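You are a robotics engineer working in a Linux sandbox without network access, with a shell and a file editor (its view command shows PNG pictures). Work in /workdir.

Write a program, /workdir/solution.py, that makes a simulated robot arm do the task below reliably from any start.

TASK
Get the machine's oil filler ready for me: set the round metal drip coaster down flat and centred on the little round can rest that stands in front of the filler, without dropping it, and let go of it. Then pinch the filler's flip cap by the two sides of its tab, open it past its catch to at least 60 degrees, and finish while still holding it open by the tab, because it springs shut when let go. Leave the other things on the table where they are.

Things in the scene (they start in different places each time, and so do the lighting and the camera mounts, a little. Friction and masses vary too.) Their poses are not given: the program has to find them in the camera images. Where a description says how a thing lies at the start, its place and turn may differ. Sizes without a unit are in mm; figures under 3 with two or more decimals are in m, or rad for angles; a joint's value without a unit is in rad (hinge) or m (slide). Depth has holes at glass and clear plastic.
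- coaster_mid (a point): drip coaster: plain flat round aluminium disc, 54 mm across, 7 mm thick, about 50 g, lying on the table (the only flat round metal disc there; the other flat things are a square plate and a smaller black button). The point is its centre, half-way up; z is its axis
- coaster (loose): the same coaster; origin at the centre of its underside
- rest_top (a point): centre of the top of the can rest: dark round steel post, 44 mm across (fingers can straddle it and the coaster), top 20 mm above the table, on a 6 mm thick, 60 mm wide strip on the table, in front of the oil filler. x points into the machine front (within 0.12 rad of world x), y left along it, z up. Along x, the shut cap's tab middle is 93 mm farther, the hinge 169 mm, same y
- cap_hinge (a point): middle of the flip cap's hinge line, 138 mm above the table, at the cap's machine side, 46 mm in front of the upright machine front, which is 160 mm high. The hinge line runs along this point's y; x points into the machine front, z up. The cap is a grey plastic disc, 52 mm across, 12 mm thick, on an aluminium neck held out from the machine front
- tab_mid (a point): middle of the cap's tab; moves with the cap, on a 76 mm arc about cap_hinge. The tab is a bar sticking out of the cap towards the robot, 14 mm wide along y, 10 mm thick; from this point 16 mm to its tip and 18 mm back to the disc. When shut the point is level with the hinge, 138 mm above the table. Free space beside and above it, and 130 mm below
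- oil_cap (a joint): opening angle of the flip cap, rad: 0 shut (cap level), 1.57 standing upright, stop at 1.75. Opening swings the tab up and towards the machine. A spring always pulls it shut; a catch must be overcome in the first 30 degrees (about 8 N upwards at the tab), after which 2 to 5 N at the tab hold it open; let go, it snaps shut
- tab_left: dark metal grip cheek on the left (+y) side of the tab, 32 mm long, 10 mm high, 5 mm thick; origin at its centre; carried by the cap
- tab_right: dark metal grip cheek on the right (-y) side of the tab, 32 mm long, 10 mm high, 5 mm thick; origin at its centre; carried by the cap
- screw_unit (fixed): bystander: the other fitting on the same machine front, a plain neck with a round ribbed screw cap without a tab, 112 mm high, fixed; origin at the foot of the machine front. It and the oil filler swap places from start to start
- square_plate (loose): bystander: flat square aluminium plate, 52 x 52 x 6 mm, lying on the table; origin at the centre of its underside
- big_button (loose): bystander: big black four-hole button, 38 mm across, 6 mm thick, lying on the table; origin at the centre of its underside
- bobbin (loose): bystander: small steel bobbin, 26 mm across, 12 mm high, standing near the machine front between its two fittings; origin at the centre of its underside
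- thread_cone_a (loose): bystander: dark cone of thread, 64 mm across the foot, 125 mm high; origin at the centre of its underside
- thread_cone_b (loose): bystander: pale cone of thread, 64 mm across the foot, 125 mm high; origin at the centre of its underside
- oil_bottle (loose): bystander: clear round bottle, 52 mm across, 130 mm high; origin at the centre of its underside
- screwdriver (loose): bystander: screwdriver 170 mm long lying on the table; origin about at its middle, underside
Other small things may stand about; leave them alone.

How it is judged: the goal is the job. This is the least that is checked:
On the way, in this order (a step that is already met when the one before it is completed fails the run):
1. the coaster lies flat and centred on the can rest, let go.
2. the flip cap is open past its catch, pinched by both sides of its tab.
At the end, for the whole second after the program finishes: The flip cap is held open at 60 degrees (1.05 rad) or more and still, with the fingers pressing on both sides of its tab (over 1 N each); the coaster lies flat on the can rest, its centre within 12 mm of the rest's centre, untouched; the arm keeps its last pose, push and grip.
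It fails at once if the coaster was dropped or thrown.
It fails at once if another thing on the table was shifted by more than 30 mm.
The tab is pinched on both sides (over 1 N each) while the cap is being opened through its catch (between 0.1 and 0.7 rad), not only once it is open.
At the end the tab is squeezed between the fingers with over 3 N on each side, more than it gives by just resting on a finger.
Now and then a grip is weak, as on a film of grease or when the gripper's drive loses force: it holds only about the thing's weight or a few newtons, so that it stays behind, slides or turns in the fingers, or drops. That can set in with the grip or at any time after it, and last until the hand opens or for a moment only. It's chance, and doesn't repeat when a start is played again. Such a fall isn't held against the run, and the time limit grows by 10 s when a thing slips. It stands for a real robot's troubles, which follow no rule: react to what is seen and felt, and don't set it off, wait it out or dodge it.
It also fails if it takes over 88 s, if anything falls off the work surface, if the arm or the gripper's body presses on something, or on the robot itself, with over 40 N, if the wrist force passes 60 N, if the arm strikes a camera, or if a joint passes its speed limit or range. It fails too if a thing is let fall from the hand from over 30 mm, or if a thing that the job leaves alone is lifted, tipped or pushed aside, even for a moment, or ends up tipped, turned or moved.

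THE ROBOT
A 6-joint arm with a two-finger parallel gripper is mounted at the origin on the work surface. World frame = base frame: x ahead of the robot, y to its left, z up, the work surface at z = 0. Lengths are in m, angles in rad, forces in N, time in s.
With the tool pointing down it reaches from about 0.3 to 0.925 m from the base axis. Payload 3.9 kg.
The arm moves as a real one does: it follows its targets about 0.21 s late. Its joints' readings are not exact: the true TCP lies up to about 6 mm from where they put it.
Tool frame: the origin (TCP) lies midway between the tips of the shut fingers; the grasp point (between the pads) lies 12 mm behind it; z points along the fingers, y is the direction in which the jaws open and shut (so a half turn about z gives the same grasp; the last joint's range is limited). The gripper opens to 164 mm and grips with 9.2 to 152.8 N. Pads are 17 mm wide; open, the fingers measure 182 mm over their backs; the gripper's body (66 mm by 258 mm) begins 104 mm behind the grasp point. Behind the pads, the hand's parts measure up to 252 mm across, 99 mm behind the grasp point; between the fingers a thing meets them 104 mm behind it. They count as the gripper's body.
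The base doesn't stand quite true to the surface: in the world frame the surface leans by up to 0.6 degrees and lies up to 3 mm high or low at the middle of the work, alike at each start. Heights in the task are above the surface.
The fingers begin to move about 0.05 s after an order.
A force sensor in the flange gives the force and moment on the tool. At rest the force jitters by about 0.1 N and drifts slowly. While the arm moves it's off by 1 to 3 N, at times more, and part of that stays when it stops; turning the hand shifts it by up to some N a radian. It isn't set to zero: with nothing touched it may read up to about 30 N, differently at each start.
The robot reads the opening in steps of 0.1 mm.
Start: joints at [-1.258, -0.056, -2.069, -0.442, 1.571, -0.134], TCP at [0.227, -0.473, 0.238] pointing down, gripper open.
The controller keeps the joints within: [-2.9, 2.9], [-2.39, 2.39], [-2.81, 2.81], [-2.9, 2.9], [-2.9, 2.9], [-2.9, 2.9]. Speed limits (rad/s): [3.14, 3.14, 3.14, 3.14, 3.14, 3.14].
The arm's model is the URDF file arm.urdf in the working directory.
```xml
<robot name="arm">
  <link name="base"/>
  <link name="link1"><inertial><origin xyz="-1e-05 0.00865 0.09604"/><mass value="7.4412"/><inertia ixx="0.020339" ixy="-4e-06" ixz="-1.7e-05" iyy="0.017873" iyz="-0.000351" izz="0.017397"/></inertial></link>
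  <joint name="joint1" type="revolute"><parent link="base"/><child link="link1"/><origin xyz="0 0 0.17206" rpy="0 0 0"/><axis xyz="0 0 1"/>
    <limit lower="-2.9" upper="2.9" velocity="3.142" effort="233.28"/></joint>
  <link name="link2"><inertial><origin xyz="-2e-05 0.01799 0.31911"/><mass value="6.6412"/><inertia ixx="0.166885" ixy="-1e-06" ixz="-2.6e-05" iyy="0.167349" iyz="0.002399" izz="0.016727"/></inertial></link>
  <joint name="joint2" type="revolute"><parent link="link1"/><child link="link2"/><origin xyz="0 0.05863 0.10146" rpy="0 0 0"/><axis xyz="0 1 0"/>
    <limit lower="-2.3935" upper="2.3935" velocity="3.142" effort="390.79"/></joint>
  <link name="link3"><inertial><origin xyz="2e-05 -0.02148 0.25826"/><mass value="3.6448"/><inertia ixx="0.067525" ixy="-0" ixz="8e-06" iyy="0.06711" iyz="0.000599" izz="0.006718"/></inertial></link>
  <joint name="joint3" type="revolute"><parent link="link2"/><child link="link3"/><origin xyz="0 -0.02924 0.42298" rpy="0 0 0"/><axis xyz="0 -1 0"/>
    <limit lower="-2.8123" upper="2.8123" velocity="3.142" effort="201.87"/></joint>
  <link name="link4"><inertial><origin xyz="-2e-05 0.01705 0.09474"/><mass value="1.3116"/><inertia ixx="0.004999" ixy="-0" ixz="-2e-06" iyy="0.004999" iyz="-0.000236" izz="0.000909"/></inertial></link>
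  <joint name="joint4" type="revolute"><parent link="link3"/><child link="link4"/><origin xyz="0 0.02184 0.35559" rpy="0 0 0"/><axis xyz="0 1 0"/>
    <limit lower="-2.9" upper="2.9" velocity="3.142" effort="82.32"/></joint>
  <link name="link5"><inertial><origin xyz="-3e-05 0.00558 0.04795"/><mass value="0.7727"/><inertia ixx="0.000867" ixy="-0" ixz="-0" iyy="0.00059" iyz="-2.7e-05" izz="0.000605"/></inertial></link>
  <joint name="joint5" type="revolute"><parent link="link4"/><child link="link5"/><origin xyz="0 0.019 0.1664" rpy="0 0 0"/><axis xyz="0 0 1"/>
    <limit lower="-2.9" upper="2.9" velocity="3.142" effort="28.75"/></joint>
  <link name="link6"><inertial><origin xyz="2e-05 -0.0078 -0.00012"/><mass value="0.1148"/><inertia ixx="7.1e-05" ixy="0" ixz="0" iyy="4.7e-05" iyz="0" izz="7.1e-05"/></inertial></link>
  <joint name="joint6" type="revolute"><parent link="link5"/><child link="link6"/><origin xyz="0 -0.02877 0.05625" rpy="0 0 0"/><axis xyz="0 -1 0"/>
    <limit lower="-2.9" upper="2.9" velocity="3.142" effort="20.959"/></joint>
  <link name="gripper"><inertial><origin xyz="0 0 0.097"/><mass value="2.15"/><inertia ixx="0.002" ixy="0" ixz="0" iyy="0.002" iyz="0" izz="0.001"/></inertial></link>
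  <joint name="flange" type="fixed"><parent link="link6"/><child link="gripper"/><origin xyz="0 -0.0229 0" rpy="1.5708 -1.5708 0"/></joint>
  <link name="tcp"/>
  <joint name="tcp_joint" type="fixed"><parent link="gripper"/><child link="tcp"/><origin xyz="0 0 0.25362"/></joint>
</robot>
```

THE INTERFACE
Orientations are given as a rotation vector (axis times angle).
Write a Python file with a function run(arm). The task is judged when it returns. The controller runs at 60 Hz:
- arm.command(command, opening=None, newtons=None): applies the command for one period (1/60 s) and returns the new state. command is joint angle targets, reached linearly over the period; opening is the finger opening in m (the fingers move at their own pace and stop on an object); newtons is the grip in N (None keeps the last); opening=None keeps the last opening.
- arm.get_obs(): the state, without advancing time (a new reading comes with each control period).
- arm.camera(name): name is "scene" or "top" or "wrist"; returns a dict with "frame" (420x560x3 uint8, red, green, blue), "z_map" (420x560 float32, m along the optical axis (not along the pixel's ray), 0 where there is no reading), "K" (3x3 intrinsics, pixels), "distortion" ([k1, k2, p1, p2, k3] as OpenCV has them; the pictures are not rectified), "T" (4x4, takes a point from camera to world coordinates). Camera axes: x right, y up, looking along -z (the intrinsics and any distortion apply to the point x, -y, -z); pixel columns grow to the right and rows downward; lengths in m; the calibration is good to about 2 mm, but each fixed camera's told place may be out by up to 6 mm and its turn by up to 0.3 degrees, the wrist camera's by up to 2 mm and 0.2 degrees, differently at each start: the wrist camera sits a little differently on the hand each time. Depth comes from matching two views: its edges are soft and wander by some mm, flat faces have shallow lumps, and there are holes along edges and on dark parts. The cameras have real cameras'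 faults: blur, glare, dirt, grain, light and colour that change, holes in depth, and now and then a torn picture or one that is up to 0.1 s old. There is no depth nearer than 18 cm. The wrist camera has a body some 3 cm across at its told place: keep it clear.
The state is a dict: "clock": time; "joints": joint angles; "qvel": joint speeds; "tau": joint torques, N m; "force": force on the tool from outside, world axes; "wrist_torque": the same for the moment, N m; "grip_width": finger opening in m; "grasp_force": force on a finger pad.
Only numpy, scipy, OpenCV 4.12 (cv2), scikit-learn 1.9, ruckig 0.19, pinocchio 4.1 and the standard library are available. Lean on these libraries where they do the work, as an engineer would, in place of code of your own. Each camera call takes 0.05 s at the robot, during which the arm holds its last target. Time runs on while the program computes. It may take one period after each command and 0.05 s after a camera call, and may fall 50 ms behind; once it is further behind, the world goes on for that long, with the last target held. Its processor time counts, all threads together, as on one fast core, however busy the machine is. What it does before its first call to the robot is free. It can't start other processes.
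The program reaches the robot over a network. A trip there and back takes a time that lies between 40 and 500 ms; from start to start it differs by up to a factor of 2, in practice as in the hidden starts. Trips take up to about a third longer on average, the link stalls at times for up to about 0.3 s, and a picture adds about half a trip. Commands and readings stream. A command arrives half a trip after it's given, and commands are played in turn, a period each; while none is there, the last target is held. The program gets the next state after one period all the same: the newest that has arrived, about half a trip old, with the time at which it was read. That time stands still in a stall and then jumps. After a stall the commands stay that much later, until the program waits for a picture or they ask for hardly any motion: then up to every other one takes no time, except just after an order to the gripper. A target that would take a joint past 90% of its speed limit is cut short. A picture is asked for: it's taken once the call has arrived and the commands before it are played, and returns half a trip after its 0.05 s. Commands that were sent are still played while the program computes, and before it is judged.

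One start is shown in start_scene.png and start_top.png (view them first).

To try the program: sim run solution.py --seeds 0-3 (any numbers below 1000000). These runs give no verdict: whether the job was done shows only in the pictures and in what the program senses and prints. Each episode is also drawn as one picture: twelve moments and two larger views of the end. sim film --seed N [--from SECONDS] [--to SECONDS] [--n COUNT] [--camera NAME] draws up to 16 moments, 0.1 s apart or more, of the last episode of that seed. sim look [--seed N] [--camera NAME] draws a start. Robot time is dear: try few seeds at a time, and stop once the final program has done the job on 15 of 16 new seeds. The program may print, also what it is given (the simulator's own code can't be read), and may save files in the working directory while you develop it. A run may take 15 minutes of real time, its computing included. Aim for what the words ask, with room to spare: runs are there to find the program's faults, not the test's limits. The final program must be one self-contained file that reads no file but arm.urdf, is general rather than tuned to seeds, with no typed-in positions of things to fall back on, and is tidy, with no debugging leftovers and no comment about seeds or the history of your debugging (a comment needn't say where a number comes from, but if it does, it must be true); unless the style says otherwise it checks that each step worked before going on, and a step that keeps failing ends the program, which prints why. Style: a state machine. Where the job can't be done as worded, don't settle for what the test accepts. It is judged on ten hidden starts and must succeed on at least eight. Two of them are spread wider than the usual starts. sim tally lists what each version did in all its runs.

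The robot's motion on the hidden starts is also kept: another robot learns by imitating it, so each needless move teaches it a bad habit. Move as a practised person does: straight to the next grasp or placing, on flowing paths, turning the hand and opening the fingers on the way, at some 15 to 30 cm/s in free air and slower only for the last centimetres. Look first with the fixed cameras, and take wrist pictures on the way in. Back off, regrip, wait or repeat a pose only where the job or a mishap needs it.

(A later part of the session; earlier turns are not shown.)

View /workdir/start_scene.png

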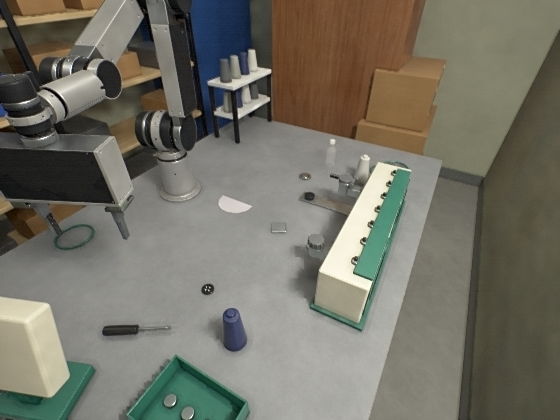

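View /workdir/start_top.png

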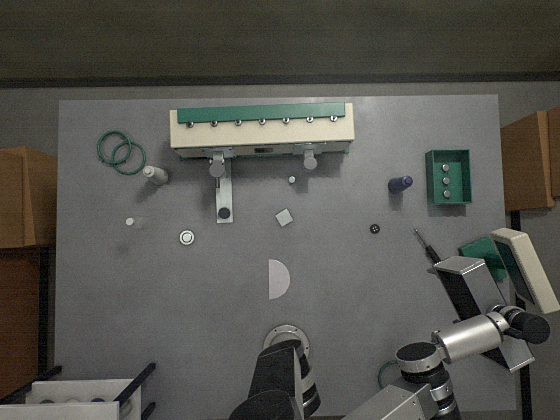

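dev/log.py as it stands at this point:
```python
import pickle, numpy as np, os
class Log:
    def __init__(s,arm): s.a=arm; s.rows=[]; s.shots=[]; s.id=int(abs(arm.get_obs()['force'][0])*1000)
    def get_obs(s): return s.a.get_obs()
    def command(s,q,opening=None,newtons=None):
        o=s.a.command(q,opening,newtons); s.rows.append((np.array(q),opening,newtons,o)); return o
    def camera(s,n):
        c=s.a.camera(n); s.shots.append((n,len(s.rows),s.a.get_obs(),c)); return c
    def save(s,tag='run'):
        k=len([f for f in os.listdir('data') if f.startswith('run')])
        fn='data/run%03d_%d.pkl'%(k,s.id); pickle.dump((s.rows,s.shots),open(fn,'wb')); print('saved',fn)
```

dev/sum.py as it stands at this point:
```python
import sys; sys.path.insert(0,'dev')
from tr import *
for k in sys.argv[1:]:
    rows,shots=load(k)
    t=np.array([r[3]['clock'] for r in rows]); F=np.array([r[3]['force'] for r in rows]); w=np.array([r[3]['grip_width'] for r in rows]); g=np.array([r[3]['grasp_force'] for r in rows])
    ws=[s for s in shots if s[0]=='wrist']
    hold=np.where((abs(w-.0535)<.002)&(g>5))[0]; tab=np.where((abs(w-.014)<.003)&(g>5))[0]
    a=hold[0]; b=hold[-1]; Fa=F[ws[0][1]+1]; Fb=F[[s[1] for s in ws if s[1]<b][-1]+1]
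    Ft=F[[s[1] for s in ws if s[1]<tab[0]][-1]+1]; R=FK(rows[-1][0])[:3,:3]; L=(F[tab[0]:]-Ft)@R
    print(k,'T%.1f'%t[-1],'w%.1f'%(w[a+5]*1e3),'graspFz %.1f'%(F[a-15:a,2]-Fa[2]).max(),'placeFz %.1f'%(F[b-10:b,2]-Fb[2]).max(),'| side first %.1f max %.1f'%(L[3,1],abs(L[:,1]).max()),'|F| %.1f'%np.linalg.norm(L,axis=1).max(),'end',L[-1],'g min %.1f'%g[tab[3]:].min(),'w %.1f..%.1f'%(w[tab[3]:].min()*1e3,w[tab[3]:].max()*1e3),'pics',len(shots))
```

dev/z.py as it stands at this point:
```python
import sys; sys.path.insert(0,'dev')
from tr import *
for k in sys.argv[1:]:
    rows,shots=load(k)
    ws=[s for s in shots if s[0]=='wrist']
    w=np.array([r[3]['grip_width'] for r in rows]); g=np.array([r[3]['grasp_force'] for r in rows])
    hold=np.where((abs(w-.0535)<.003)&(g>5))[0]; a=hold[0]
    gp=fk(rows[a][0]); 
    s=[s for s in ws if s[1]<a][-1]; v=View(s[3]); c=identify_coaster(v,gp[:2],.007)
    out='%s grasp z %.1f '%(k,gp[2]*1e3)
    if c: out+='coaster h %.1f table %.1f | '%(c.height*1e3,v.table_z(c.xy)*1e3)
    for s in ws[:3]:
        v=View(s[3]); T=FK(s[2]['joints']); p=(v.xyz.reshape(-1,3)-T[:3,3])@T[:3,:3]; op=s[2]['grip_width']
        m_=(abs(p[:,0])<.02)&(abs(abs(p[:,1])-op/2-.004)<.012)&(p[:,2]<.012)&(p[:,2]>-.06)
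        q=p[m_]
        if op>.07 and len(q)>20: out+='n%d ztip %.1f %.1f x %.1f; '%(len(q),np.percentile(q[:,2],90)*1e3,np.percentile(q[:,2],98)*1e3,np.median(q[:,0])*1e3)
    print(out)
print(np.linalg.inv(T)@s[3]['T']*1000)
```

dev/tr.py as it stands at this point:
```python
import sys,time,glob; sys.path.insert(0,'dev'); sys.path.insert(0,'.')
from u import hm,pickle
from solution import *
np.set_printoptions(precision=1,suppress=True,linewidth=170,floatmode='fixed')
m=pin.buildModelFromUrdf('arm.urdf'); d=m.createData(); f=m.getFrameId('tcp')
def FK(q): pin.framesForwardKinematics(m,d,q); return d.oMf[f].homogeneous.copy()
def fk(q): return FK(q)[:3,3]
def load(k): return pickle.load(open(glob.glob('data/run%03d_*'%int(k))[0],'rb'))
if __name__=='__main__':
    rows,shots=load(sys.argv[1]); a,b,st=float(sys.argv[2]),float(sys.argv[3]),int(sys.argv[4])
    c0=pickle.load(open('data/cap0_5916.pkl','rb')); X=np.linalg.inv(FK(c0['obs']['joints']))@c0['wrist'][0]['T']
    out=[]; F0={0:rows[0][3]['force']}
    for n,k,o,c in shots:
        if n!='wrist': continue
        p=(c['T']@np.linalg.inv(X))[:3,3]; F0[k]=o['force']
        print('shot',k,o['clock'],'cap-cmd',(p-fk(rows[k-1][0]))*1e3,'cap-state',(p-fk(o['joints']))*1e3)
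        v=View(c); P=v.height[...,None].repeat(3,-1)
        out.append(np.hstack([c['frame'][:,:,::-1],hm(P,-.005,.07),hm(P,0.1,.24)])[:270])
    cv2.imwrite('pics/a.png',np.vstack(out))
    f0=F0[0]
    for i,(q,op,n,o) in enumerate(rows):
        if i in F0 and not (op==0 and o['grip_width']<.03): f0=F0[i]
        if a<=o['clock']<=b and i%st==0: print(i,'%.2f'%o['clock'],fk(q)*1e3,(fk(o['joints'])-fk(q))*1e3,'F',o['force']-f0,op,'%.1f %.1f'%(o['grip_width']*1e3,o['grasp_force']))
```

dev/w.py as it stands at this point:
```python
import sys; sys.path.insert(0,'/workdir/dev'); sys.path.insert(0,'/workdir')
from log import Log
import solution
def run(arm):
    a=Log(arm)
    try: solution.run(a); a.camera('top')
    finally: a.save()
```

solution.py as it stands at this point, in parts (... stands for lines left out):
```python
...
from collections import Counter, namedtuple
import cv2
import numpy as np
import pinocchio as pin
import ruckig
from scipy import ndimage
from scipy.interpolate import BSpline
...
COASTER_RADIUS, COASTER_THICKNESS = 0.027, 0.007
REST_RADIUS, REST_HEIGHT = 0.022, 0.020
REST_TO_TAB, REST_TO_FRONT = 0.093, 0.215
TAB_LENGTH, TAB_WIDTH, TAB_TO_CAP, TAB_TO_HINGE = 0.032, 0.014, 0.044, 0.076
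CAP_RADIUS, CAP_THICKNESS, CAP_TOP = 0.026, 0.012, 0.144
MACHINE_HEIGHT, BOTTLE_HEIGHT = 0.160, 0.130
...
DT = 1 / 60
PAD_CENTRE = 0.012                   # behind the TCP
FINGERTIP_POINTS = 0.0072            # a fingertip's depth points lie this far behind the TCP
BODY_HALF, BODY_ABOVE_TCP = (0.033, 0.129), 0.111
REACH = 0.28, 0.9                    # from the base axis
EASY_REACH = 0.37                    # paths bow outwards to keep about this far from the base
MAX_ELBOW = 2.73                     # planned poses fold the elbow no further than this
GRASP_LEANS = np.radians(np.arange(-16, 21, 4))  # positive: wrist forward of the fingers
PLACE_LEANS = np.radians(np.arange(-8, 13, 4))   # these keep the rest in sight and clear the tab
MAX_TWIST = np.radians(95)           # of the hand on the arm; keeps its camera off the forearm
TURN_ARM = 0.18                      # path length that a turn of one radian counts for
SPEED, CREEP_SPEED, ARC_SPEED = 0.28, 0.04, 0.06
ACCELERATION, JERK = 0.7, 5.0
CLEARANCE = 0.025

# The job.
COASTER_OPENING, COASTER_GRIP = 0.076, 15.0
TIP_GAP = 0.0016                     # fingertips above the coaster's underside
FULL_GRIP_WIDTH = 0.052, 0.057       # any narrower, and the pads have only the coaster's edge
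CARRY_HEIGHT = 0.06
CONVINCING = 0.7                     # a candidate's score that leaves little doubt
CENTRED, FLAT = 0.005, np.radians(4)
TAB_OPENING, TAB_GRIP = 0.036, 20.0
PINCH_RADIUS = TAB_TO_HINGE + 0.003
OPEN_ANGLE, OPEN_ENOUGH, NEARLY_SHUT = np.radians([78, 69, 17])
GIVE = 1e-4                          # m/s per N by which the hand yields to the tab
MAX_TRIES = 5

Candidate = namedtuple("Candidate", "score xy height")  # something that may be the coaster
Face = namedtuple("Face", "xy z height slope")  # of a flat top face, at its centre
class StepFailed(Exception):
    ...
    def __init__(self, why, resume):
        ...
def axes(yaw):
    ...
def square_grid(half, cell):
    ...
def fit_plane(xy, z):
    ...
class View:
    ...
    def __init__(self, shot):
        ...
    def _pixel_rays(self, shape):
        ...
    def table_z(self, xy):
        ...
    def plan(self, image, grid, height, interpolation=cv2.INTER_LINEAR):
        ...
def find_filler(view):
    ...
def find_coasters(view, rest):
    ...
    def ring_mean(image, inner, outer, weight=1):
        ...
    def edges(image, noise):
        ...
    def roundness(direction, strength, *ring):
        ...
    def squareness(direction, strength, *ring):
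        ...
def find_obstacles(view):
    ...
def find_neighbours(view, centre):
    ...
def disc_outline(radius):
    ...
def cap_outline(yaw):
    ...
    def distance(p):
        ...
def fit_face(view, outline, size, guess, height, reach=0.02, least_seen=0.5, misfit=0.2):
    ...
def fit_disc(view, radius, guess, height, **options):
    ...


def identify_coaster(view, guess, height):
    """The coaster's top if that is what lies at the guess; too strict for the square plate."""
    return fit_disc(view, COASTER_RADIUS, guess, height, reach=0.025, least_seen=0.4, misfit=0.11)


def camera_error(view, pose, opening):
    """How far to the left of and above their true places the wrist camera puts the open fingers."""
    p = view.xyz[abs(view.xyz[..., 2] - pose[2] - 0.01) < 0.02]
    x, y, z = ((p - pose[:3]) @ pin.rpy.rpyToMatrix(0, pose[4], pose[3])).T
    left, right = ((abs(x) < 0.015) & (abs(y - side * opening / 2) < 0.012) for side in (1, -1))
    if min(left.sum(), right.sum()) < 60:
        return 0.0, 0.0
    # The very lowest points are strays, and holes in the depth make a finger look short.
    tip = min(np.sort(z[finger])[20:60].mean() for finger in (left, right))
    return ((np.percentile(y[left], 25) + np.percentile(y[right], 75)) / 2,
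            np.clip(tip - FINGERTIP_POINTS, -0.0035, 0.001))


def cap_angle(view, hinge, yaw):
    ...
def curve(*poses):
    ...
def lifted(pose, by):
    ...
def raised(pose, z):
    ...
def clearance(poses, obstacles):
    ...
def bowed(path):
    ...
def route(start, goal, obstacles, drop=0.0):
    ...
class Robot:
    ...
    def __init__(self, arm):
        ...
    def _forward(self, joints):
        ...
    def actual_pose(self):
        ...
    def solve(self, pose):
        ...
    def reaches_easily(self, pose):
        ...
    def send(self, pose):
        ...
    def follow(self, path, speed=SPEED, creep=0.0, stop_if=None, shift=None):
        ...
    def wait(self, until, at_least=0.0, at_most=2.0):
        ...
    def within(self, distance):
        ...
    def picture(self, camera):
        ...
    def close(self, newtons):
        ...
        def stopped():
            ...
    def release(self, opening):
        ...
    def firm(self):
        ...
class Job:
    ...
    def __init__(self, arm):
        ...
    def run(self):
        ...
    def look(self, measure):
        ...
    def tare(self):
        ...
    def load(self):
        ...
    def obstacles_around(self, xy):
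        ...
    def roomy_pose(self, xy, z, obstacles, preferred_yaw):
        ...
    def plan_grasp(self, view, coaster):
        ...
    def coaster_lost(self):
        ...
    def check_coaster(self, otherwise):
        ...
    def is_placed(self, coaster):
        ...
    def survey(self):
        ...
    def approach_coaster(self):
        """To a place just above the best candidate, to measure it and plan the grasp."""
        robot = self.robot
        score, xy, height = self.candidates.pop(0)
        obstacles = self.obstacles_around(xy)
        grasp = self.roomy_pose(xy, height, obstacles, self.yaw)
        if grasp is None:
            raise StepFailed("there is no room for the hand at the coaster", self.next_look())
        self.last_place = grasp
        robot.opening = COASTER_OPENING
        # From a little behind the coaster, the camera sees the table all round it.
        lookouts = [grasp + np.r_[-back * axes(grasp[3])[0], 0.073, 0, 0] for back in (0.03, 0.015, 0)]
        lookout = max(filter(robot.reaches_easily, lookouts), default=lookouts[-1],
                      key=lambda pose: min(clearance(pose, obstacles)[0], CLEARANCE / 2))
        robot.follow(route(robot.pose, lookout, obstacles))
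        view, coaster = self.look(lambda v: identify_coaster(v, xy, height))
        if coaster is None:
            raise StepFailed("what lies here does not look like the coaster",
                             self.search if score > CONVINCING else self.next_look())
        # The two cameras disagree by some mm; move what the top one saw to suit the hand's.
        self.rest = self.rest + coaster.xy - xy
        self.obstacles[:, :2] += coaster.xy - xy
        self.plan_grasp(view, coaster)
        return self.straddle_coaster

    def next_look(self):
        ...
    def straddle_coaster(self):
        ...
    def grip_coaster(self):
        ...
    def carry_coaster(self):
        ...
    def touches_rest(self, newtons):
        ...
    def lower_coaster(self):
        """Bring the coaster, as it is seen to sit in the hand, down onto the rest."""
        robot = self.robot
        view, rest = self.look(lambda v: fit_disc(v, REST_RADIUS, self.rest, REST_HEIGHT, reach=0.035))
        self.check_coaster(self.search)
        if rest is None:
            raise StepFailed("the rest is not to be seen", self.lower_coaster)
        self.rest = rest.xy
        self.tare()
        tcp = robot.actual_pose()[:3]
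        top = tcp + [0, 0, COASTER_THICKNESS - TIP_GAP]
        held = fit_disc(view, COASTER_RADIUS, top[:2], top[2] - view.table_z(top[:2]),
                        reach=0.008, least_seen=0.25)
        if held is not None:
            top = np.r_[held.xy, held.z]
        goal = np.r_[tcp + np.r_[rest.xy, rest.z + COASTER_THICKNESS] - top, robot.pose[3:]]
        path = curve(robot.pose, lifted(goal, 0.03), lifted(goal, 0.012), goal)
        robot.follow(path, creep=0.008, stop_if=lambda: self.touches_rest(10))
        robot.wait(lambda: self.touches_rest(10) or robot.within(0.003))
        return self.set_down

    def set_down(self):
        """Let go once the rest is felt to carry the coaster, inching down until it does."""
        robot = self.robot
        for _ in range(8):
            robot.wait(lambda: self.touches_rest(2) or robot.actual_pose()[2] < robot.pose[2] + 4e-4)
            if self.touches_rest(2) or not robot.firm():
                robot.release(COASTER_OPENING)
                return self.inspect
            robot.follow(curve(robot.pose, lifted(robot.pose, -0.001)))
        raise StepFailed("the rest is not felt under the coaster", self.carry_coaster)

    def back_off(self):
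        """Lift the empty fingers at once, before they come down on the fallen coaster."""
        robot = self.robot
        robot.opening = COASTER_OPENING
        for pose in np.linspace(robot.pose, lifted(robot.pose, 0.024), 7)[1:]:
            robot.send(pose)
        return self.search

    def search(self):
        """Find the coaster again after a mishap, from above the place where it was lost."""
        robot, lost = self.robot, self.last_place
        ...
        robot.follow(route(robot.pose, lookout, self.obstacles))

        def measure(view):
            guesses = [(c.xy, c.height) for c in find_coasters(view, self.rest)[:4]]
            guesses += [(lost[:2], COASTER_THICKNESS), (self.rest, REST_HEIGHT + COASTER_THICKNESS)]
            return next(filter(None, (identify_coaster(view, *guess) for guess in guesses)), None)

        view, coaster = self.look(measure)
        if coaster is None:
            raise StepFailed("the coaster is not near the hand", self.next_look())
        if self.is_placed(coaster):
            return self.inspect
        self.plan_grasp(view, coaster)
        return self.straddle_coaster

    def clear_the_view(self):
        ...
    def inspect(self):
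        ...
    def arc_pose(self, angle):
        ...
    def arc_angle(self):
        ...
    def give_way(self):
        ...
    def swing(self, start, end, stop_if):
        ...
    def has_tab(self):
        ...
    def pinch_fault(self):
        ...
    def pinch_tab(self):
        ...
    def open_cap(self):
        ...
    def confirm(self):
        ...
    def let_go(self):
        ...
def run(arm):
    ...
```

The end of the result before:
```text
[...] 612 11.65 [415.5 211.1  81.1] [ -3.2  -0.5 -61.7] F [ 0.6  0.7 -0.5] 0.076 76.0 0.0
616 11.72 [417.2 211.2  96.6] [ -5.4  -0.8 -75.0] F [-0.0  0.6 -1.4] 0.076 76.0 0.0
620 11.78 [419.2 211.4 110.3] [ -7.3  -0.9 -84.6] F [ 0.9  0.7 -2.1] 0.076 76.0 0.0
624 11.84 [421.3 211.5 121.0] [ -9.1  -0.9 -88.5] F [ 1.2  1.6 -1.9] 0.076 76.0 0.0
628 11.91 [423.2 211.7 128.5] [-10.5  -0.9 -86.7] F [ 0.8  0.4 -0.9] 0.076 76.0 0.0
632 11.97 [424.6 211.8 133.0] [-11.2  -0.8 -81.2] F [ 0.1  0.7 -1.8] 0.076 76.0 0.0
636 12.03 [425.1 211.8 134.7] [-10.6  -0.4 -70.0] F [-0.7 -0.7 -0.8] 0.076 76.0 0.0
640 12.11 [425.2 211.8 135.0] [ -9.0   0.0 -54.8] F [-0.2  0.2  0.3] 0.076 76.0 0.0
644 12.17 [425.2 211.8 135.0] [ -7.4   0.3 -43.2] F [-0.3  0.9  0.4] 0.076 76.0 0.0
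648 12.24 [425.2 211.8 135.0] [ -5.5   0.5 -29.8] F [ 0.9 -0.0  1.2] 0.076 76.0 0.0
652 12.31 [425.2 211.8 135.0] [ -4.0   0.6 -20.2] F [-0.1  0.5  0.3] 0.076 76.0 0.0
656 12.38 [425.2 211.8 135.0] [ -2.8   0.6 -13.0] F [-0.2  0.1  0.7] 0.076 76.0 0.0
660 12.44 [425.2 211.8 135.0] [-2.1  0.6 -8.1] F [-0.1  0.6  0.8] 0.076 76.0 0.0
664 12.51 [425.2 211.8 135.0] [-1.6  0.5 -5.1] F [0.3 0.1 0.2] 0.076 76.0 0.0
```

```bash
cd /workdir && python - <<'E'
s=open('solution.py').read()
old=s[s.index('    def set_down(self):'):s.index('    def back_off(self):')]
new='''    def set_down(self):
        """Let go once the rest carries the coaster, inching down until that is felt."""
        robot = self.robot
        for _ in range(3):
            robot.wait(lambda: self.touches_rest(2) or robot.actual_pose()[2] < robot.pose[2] + 4e-4)
            if self.touches_rest(2) or not robot.firm():
                break
            robot.follow(curve(robot.pose, lifted(robot.pose, -0.001)))
        else:
            # Slippery pads slide down a coaster that already lies on the rest, and feel nothing.
            held = find_held(robot.picture("wrist"), self.rest, PLACED_HEIGHT)
            if held is not None and held.height > PLACED_HEIGHT + 0.0025:
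                raise StepFailed("the coaster has not reached the rest", self.carry_coaster)
        robot.release(COASTER_OPENING)
        return self.inspect

'''
s=s.replace(old,new)
s=s.replace('''        held = fit_disc(view, COASTER_RADIUS, top[:2], top[2] - view.table_z(top[:2]),
                        reach=0.008, least_seen=0.25)
''','''        held = find_held(view, top[:2], top[2] - view.table_z(top[:2]))
''')
s=s.replace('''def camera_error(''','''def find_held(view, guess, height):
    """The top of the coaster between the fingers, where the hand hides much of it."""
    return fit_disc(view, COASTER_RADIUS, guess, height, reach=0.008, least_seen=0.25)


def camera_error(''')
s=s.replace('''CARRY_HEIGHT = 0.06
''','''CARRY_HEIGHT = 0.06
PLACED_HEIGHT = REST_HEIGHT + COASTER_THICKNESS
''')
s=s.replace('(self.rest, REST_HEIGHT + COASTER_THICKNESS)]','(self.rest, PLACED_HEIGHT)]')
s=s.replace('''        view, coaster = self.look(
            lambda v: fit_disc(v, COASTER_RADIUS, self.rest, REST_HEIGHT + COASTER_THICKNESS))
''','''        view, coaster = self.look(lambda v: fit_disc(v, COASTER_RADIUS, self.rest, PLACED_HEIGHT))
''')
open('solution.py','w').write(s)
E
grep -n "PLACED_HEIGHT\|find_held" solution.py
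cat > dev/f4.py <<'E'
import sys; sys.path.insert(0,'/workdir/dev'); sys.path.insert(0,'/workdir')
from log import Log
import solution
def run(arm):
    a=Log(arm)
    real=solution.Job.touches_rest
    solution.Job.touches_rest=lambda self,n: real(self,1e9)   # the rest is never felt
    fh=solution.find_held
    def spy(*x):
        r=fh(*x); print('held',r); return r
    solution.find_held=spy
    try: solution.run(a); a.camera('top')
    finally: a.save()
E
sim run dev/f4.py --seeds 304-304 | tail; python dev/sum.py 24
```

```text
49:PLACED_HEIGHT = REST_HEIGHT + COASTER_THICKNESS
291:def find_held(view, guess, height):
697:        held = find_held(view, top[:2], top[2] - view.table_z(top[:2]))
716:            held = find_held(robot.picture("wrist"), self.rest, PLACED_HEIGHT)
717:            if held is not None and held.height > PLACED_HEIGHT + 0.0025:
741:            guesses += [(lost[:2], COASTER_THICKNESS), (self.rest, PLACED_HEIGHT)]
764:        view, coaster = self.look(lambda v: fit_disc(v, COASTER_RADIUS, self.rest, PLACED_HEIGHT))
seed 304: ran (26.58 s, 0.28 s of it while the program computed)
  peaks (forces smoothed over 0.04 s; joint_speed as a share of its limit): {'wrist_N': 30.69, 'joint_speed': 0.51}
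  printed:
    held Face(xy=array([0.36532396, 0.18055326]), z=np.float64(0.06402487622555728), height=np.float64(0.06822393603549207), slope=array([-0.03040572, -0.00130741]))
    held Face(xy=array([0.41522959, 0.21346136]), z=np.float64(0.02410518083858528), height=np.float64(0.02791862571046375), slope=array([-0.03482443, -0.00144344]))
    The coaster lies on the rest, 3.2 mm off centre.
    Done: holding the cap open at 79 degrees.
    saved data/run024_6076.pkl
seed 304 drawn, picture: /workdir/pics/film_61_304.png
1 run
24 T24.3 w53.1 graspFz 0.7 placeFz 0.3 | side first 4.5 max 8.8 |F| 13.4 end [-5.4  0.4  0.0] g min 20.0 w 13.9..13.9 pics 7
```

```bash
cd /workdir && awk 'length>108' solution.py; md5sum solution.py; sim run solution.py --seeds 400-403 2>&1 | tail -40
```

```text
8f57cb3819d114c02e28fa493d729bf8  solution.py
seed 400: ran (27.32 s, 0.57 s of it while the program computed)
  peaks (forces smoothed over 0.04 s; joint_speed as a share of its limit): {'wrist_N': 14.4, 'joint_speed': 0.32}
  printed:
    In carry_coaster: the coaster has slipped out of the fingers; going on with search.
    In carry_coaster: the coaster has slipped out of the fingers; going on with search.
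    The coaster lies on the rest, 2.0 mm off centre.
    Done: holding the cap open at 77 degrees.
seed 401: ran (16.65 s, 0.22 s of it while the program computed)
  peaks (forces smoothed over 0.04 s; joint_speed as a share of its limit): {'wrist_N': 17.04, 'joint_speed': 0.31}
  printed:
    The coaster lies on the rest, 1.8 mm off centre.
    Done: holding the cap open at 78 degrees.
seed 402: ran (18.36 s, 0.22 s of it while the program computed)
  peaks (forces smoothed over 0.04 s; joint_speed as a share of its limit): {'wrist_N': 18.14, 'joint_speed': 0.3}
  printed:
    The coaster lies on the rest, 1.8 mm off centre.
    Done: holding the cap open at 75 degrees.
seed 403: ran (19.12 s, 0.23 s of it while the program computed)
  peaks (forces smoothed over 0.04 s; joint_speed as a share of its limit): {'wrist_N': 13.9, 'joint_speed': 0.34}
  printed:
    The coaster lies on the rest, 1.1 mm off centre.
    Done: holding the cap open at 78 degrees.
seed 400 drawn, picture: /workdir/pics/film_65_400.png
seed 401 drawn, picture: /workdir/pics/film_65_401.png
seed 402 drawn, picture: /workdir/pics/film_65_402.png
seed 403 drawn, picture: /workdir/pics/film_65_403.png
4 run
```

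```bash
cd /workdir && sim film --seed 400 --from 3.5 --to 18.5 --n 16 --camera wrist; sim run dev/w.py --seeds 400-400 | tail; python dev/sum.py 25; python dev/z.py 25
```

View /workdir/pics/film_65_400.png

```text
picture: /workdir/pics/part_3_400.png
seed 400: ran (23.05 s, 0.52 s of it while the program computed)
  peaks (forces smoothed over 0.04 s; joint_speed as a share of its limit): {'wrist_N': 15.56, 'joint_speed': 0.3}
  printed:
    In carry_coaster: the coaster has slipped out of the fingers; going on with search.
    The coaster lies on the rest, 1.5 mm off centre.
    Done: holding the cap open at 76 degrees.
    saved data/run025_2590.pkl
seed 400 drawn, picture: /workdir/pics/film_66_400.png
1 run
25 T21.0 w53.1 graspFz 0.2 placeFz 7.5 | side first 6.3 max 10.5 |F| 17.2 end [-5.4  1.3 -1.6] g min 20.0 w 13.9..13.9 pics 7
25 grasp z -2.1 coaster h 7.5 table -5.3 | n777 ztip -6.4 2.4 x 7.6; n758 ztip -6.6 0.6 x 7.7; 
[[   0.1  981.3  192.2   67.4]
 [1000.0   -0.2    0.4  -18.1]
 [   0.5  192.2 -981.3 -232.7]
 [   0.0    0.0    0.0 1000.0]]
```

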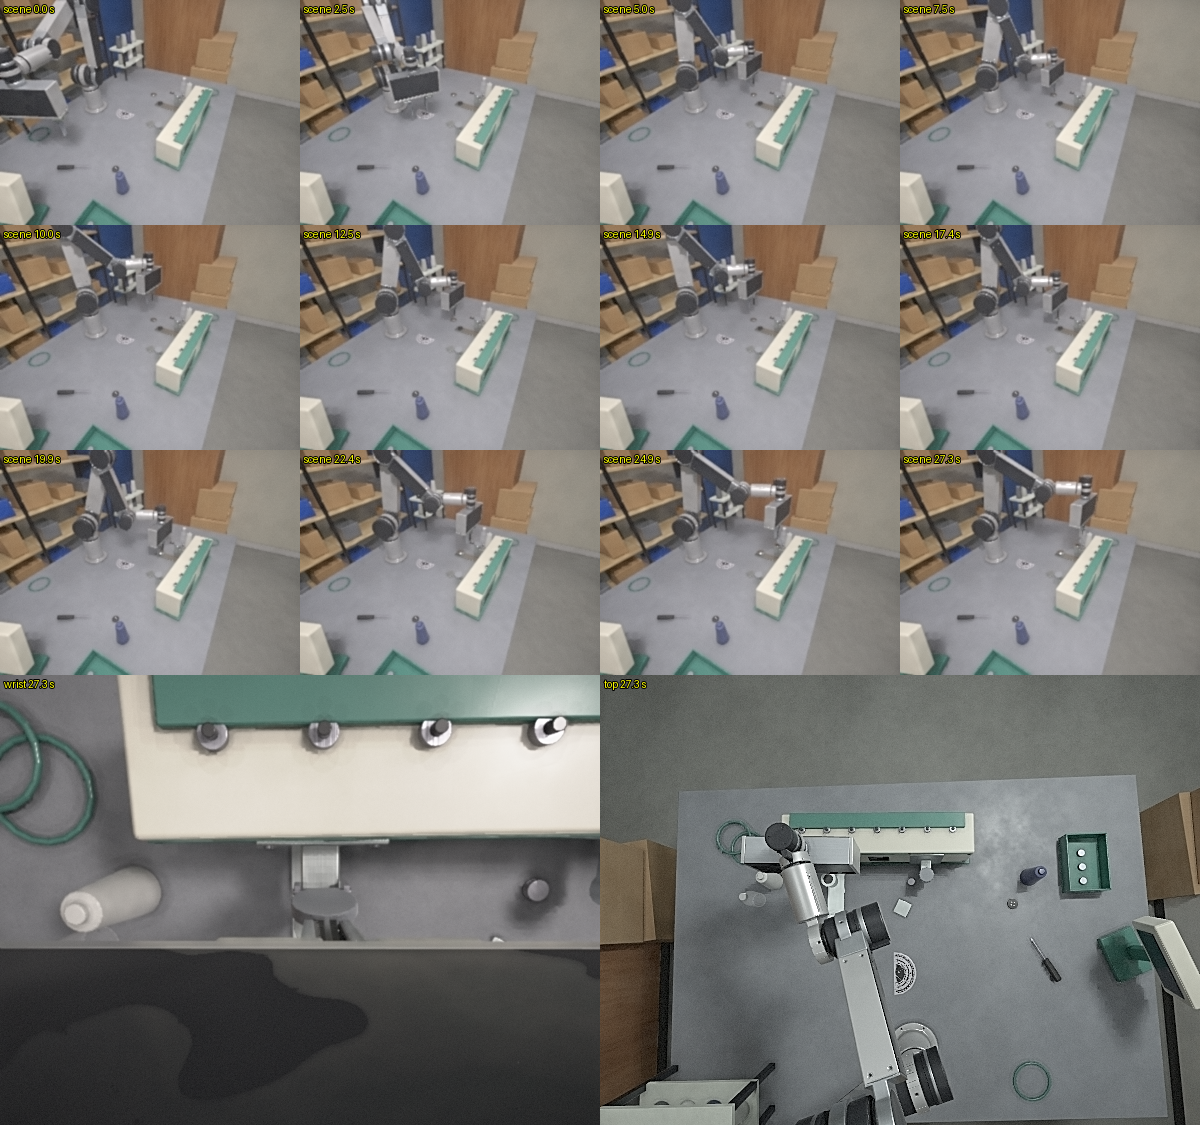

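```bash
cd /workdir && python dev/tr.py 25 5.6 13.5 2 | awk 'NR<8 || ($NF>0 || $(NF-2)=="0.0")' | head -190
```

View /workdir/pics/part_3_400.png

```text
shot 253 4.9917 cap-cmd [ 0.1 -0.6  0.2] cap-state [ 0.1 -0.4  0.1]
shot 486 9.25 cap-cmd [ 0.2 -0.2 -0.7] cap-state [ 0.2 -0.1 -0.4]
shot 701 13.3333 cap-cmd [-0.6  0.5 -0.2] cap-state [-0.3  0.3 -0.1]
shot 893 16.85 cap-cmd [-0.3 -0.1 -0.9] cap-state [-0.2 -0.0 -0.5]
shot 1141 21.3417 cap-cmd [-0.1  0.7  1.3] cap-state [-0.3  0.0 -0.1]
286 5.60 [321.5 371.5  21.3] [-16.4   0.1  48.9] F [-1.1 -0.2  1.1] 0.076 76.0 0.0
288 5.64 [321.5 371.5  17.5] [-13.2   0.3  50.2] F [-0.4  0.6  0.3] 0.076 76.0 0.0
332 6.38 [321.5 371.5  -2.1] [0.3 0.4 3.9] F [-0.2  1.1 -0.8] 0.0 76.0 0.0
334 6.41 [321.5 371.5  -2.1] [0.2 0.3 3.0] F [-0.2  0.5 -0.5] 0.0 76.0 0.0
336 6.44 [321.5 371.5  -2.1] [0.2 0.3 2.3] F [-0.4  0.2 -0.2] 0.0 76.0 0.0
338 6.47 [321.5 371.5  -2.1] [0.2 0.2 1.8] F [-0.3  0.2 -0.0] 0.0 76.0 0.0
340 6.50 [321.5 371.5  -2.1] [0.2 0.2 1.5] F [-0.3  0.4 -0.2] 0.0 76.0 0.0
342 6.53 [321.5 371.5  -2.1] [0.2 0.2 1.3] F [-0.6  0.3  0.0] 0.0 76.0 0.0
344 6.58 [321.5 371.5  -2.1] [0.1 0.2 0.9] F [-0.1  0.2  0.0] 0.0 76.0 0.0
346 6.61 [321.5 371.5  -2.1] [0.1 0.2 0.7] F [0.0 0.6 0.1] 0.0 74.3 0.0
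348 6.64 [321.5 371.5  -2.1] [0.1 0.1 0.6] F [-0.3  0.3  0.1] 0.0 70.9 0.0
350 6.67 [321.5 371.5  -2.1] [0.1 0.1 0.5] F [-0.5  0.1  0.3] 0.0 67.8 0.0
352 6.71 [321.5 371.5  -2.1] [0.1 0.1 0.4] F [-0.4 -0.2  0.3] 0.0 62.2 0.0
354 6.74 [321.5 371.5  -2.1] [0.1 0.1 0.3] F [-0.3  0.2  0.2] 0.0 57.5 0.0
356 6.78 [321.5 371.5  -2.1] [0.1 0.1 0.3] F [-0.2 -0.3  1.2] 0.0 53.2 16.2
358 6.81 [321.5 371.5  -2.1] [0.1 0.1 0.3] F [-0.4  0.1  1.3] 0.0 53.1 15.0
360 6.84 [321.5 371.5  -2.1] [0.2 0.1 0.2] F [-0.9 -0.1  1.8] 0.0 53.1 15.0
362 6.87 [321.5 371.5  -1.9] [0.2 0.1 0.0] F [-0.7  0.0  1.9] 0.0 53.1 15.0
364 6.89 [321.5 371.5  -1.3] [ 0.2  0.2 -0.6] F [-0.9 -0.0  2.5] 0.0 53.1 15.0
366 6.94 [321.5 371.5  -0.1] [ 0.2  0.2 -1.7] F [-0.8 -0.0  2.6] 0.0 53.1 15.0
368 6.97 [321.5 371.5   1.7] [ 0.2  0.2 -3.6] F [-0.1  0.4  0.5] 0.0 53.2 11.1
370 7.00 [321.5 371.4   4.4] [ 0.1  0.2 -6.3] F [-0.4  0.8  0.7] 0.0 53.6 4.4
372 7.04 [321.6 371.4   7.8] [-0.0  0.2 -9.8] F [-0.3  0.2  0.9] 0.0 53.6 3.4
374 7.07 [321.7 371.2  11.7] [ -0.2   0.3 -13.8] F [-0.3  0.5  0.8] 0.0 53.7 3.2
376 7.10 [321.9 371.0  16.1] [ -0.4   0.5 -18.2] F [-0.5  0.3  0.8] 0.0 53.7 3.2
378 7.14 [322.2 370.7  20.7] [ -0.6   0.8 -22.7] F [-0.2  0.6  0.7] 0.0 53.7 3.2
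380 7.16 [322.6 370.3  25.3] [ -1.0   1.2 -27.4] F [-0.1  0.6  0.5] 0.0 53.7 3.2
382 7.20 [323.0 369.8  29.8] [ -1.6   1.6 -31.7] F [-0.1  0.1 -0.4] 0.0 53.7 3.1
384 7.24 [323.6 369.2  33.9] [ -2.4   2.0 -35.3] F [ 0.1  0.5 -0.9] 0.0 53.6 3.1
386 7.28 [324.1 368.6  37.4] [ -3.2   2.4 -37.9] F [ 0.1  0.3 -1.2] 0.0 53.6 3.1
388 7.31 [324.7 368.0  40.3] [ -4.0   2.7 -39.5] F [-0.1  0.0 -1.2] 0.0 53.4 3.1
390 7.34 [325.1 367.5  42.3] [ -4.6   3.0 -39.6] F [-1.1 -0.2  3.8] 0.0 48.4 3.6
392 7.38 [325.5 367.1  43.7] [ -4.8   3.3 -38.4] F [ 0.2  0.2 -1.0] 0.0 38.5 0.0
394 7.41 [325.7 366.9  44.4] [ -4.8   3.5 -36.2] F [-0.6  0.5 -1.5] 0.0 28.5 0.0
396 7.43 [325.8 366.8  44.7] [ -4.7   3.5 -34.1] F [-0.6  0.2 -0.8] 0.0 21.1 0.0
398 7.46 [325.8 366.8  44.8] [ -4.5   3.4 -31.6] F [-0.9  0.2 -0.7] 0.0 13.7 0.0
584 11.09 [321.5 371.0  -2.0] [0.1 0.4 4.3] F [-0.1  0.1  0.4] 0.0 76.0 0.0
586 11.12 [321.5 371.0  -2.0] [0.1 0.3 3.4] F [-0.0  0.6  0.4] 0.0 76.0 0.0
588 11.16 [321.5 371.0  -2.0] [0.1 0.2 2.6] F [0.1 0.1 0.3] 0.0 76.0 0.0
590 11.18 [321.5 371.0  -2.0] [0.1 0.2 2.2] F [ 0.4 -0.1  0.8] 0.0 76.0 0.0
592 11.22 [321.5 371.0  -2.0] [0.1 0.2 1.6] F [0.5 0.2 0.4] 0.0 76.0 0.0
594 11.26 [321.5 371.0  -2.0] [0.1 0.1 1.3] F [0.4 0.2 0.5] 0.0 76.0 0.0
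596 11.29 [321.5 371.0  -2.0] [0.1 0.1 1.0] F [0.1 0.2 0.6] 0.0 76.0 0.0
598 11.32 [321.5 371.0  -2.0] [0.1 0.1 0.8] F [-0.2  0.1  0.9] 0.0 75.8 0.0
600 11.36 [321.5 371.0  -2.0] [0.1 0.1 0.6] F [0.1 0.3 0.5] 0.0 72.7 0.0
602 11.39 [321.5 371.0  -2.0] [0.1 0.1 0.5] F [0.2 0.1 0.8] 0.0 68.9 0.0
604 11.43 [321.5 371.0  -2.0] [0.1 0.1 0.4] F [0.3 0.2 0.9] 0.0 64.6 0.0
606 11.45 [321.5 371.0  -2.0] [0.1 0.0 0.4] F [ 0.2 -0.1  0.9] 0.0 61.1 0.0
608 11.48 [321.5 371.0  -2.0] [0.1 0.0 0.3] F [0.0 0.1 0.9] 0.0 56.3 0.0
610 11.53 [321.5 371.0  -2.0] [0.1 0.0 0.3] F [-0.2 -0.1  2.3] 0.0 53.1 15.0
612 11.56 [321.5 371.0  -2.0] [0.2 0.1 0.2] F [-0.1 -0.2  2.4] 0.0 53.1 15.0
614 11.59 [321.5 371.0  -1.9] [0.2 0.1 0.1] F [-0.4 -0.2  2.4] 0.0 53.1 15.0
616 11.62 [321.5 371.0  -1.5] [ 0.2  0.1 -0.2] F [-0.3 -0.4  3.2] 0.0 53.1 15.0
618 11.65 [321.5 371.0  -0.7] [ 0.2  0.1 -1.1] F [-0.5 -0.5  3.5] 0.0 53.1 15.0
620 11.68 [321.5 371.0   0.8] [ 0.2  0.1 -2.6] F [-0.2 -0.1  3.8] 0.0 53.1 15.0
622 11.71 [321.5 371.0   3.1] [ 0.2  0.1 -4.8] F [-0.4 -0.2  4.0] 0.0 53.1 15.0
624 11.76 [321.6 370.9   6.1] [ 0.1  0.2 -7.9] F [-0.6 -0.4  4.1] 0.0 53.1 15.0
626 11.79 [321.7 370.8   9.9] [  0.1   0.3 -11.7] F [-0.6 -0.3  4.3] 0.0 53.1 15.0
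628 11.82 [321.8 370.6  14.5] [ -0.1   0.5 -16.3] F [-0.7 -0.2  4.4] 0.0 53.1 15.0
630 11.85 [322.1 370.3  19.8] [ -0.4   0.8 -21.6] F [-0.7 -0.6  4.5] 0.0 53.1 15.0
632 11.89 [322.6 369.8  25.9] [ -0.9   1.3 -27.7] F [-0.6 -0.3  3.9] 0.0 53.1 15.0
634 11.92 [323.4 368.9  32.8] [ -1.7   2.1 -34.5] F [0.4 0.5 0.7] 0.0 53.1 15.0
636 11.95 [324.7 367.5  40.2] [ -3.2   3.3 -41.8] F [-0.0  0.3 -0.7] 0.0 53.1 15.0
638 11.98 [326.7 365.3  48.0] [ -5.6   5.3 -49.1] F [ 0.5  0.6 -1.0] 0.0 53.1 15.0
640 12.02 [330.2 361.5  55.1] [ -9.3   8.8 -55.3] F [ 0.1  0.4 -1.3] 0.0 53.1 15.0
642 12.06 [335.5 355.7  59.5] [-14.9  14.2 -57.8] F [-0.0  0.5 -1.7] 0.0 53.1 15.0
644 12.08 [341.6 349.0  60.0] [-21.2  20.8 -56.6] F [-0.3  0.3 -2.2] 0.0 53.1 15.0
646 12.12 [347.8 342.2  60.0] [-27.2  27.3 -53.1] F [-0.3  0.3 -1.7] 0.0 53.1 15.0
648 12.16 [353.7 335.7  60.0] [-32.9  33.7 -49.5] F [-0.8  0.8 -1.5] 0.0 53.1 15.0
650 12.19 [359.4 329.5  60.0] [-38.1  39.6 -45.3] F [-1.2  0.8 -2.1] 0.0 53.1 15.0
652 12.22 [364.6 323.8  60.0] [-42.7  44.8 -40.4] F [-0.5  1.2 -1.5] 0.0 53.1 15.0
654 12.26 [369.3 318.7  60.0] [-46.4  49.2 -35.1] F [-0.2  1.7 -1.2] 0.0 53.1 15.0
656 12.29 [373.5 314.1  60.0] [-49.0  52.4 -29.4] F [-0.9  2.9  0.0] 0.0 53.1 15.0
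658 12.32 [377.1 310.1  60.0] [-50.4  54.4 -24.0] F [-0.8  2.4  1.3] 0.0 53.1 15.0
660 12.36 [380.3 306.7  60.0] [-50.5  55.0 -19.1] F [-1.4  1.7  1.0] 0.0 53.1 15.0
662 12.39 [382.9 303.8  60.0] [-49.5  54.2 -15.0] F [-1.6  1.4  1.8] 0.0 53.1 15.0
664 12.43 [385.0 301.6  60.0] [-47.5  52.3 -11.7] F [-1.6  0.2  1.0] 0.0 53.1 15.0
666 12.46 [386.5 299.9  60.0] [-44.8  49.3  -9.2] F [-1.2  0.5  1.7] 0.0 53.1 15.0
668 12.49 [387.5 298.7  60.0] [-41.3  45.4  -7.2] F [-0.3  0.5  1.3] 0.0 53.1 15.0
670 12.52 [388.1 298.1  60.0] [-38.5  42.3  -6.0] F [-0.6  0.2  0.6] 0.0 53.1 15.0
672 12.55 [388.4 297.8  60.0] [-34.2  37.5  -4.7] F [-1.0 -0.1  0.9] 0.0 53.1 15.0
674 12.59 [388.5 297.7  60.0] [-28.8  31.5  -3.6] F [-0.2 -1.4 -0.1] 0.0 53.1 15.0
676 12.62 [388.5 297.7  60.0] [-24.7  26.8  -2.9] F [ 0.2 -1.3  0.0] 0.0 53.1 15.0
678 12.65 [388.5 297.7  60.0] [-21.8  23.6  -2.5] F [ 0.1 -0.6  0.1] 0.0 53.1 15.0
680 12.68 [388.5 297.7  60.0] [-18.3  19.5  -2.1] F [ 0.5 -0.3 -0.0] 0.0 53.1 15.0
682 12.72 [388.5 297.7  60.0] [-14.4  15.1  -1.7] F [ 0.4 -1.1 -0.6] 0.0 53.1 15.0
684 12.76 [388.5 297.7  60.0] [-11.7  12.0  -1.5] F [ 1.0 -0.9 -0.1] 0.0 53.1 15.0
686 12.79 [388.5 297.7  60.0] [-9.3  9.5 -1.2] F [ 0.9 -0.3  0.1] 0.0 53.1 15.0
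688 12.82 [388.5 297.7  60.0] [-7.4  7.4 -1.0] F [ 0.5 -0.4  0.1] 0.0 53.1 15.0
690 12.86 [388.5 297.7  60.0] [-5.8  5.8 -0.9] F [ 0.3  0.1 -0.4] 0.0 53.1 15.0
692 12.88 [388.5 297.7  60.0] [-4.8  4.7 -0.7] F [ 0.1 -0.1 -0.1] 0.0 53.1 15.0
694 12.92 [388.5 297.7  60.0] [-3.8  3.7 -0.6] F [-0.2  0.2 -0.1] 0.0 53.1 15.0
696 12.95 [388.5 297.7  60.0] [-3.0  2.8 -0.5] F [ 0.2  0.0 -0.4] 0.0 53.1 15.0
698 12.97 [388.5 297.7  60.0] [-2.5  2.3 -0.5] F [ 0.2  0.5 -0.1] 0.0 53.1 15.0
700 13.01 [388.5 297.7  60.0] [-2.0  1.8 -0.4] F [ 0.0  0.3 -0.3] 0.0 53.1 15.0
702 13.37 [388.5 297.7  60.0] [-0.2  0.2 -0.0] F [0.4 0.5 0.1] 0.0 53.1 15.0
704 13.40 [388.7 297.6  60.0] [-0.4  0.3  0.0] F [-0.0  0.2 -0.1] 0.0 53.1 15.0
706 13.43 [389.2 297.3  59.8] [-0.9  0.6  0.1] F [0.5 0.5 0.1] 0.0 53.1 15.0
708 13.47 [390.1 296.7  59.6] [-1.8  1.1  0.3] F [ 0.3  0.1 -0.2] 0.0 53.1 15.0
710 13.49 [391.7 295.7  59.3] [-3.3  2.1  0.7] F [-0.1  0.4 -0.3] 0.0 53.1 15.0
```

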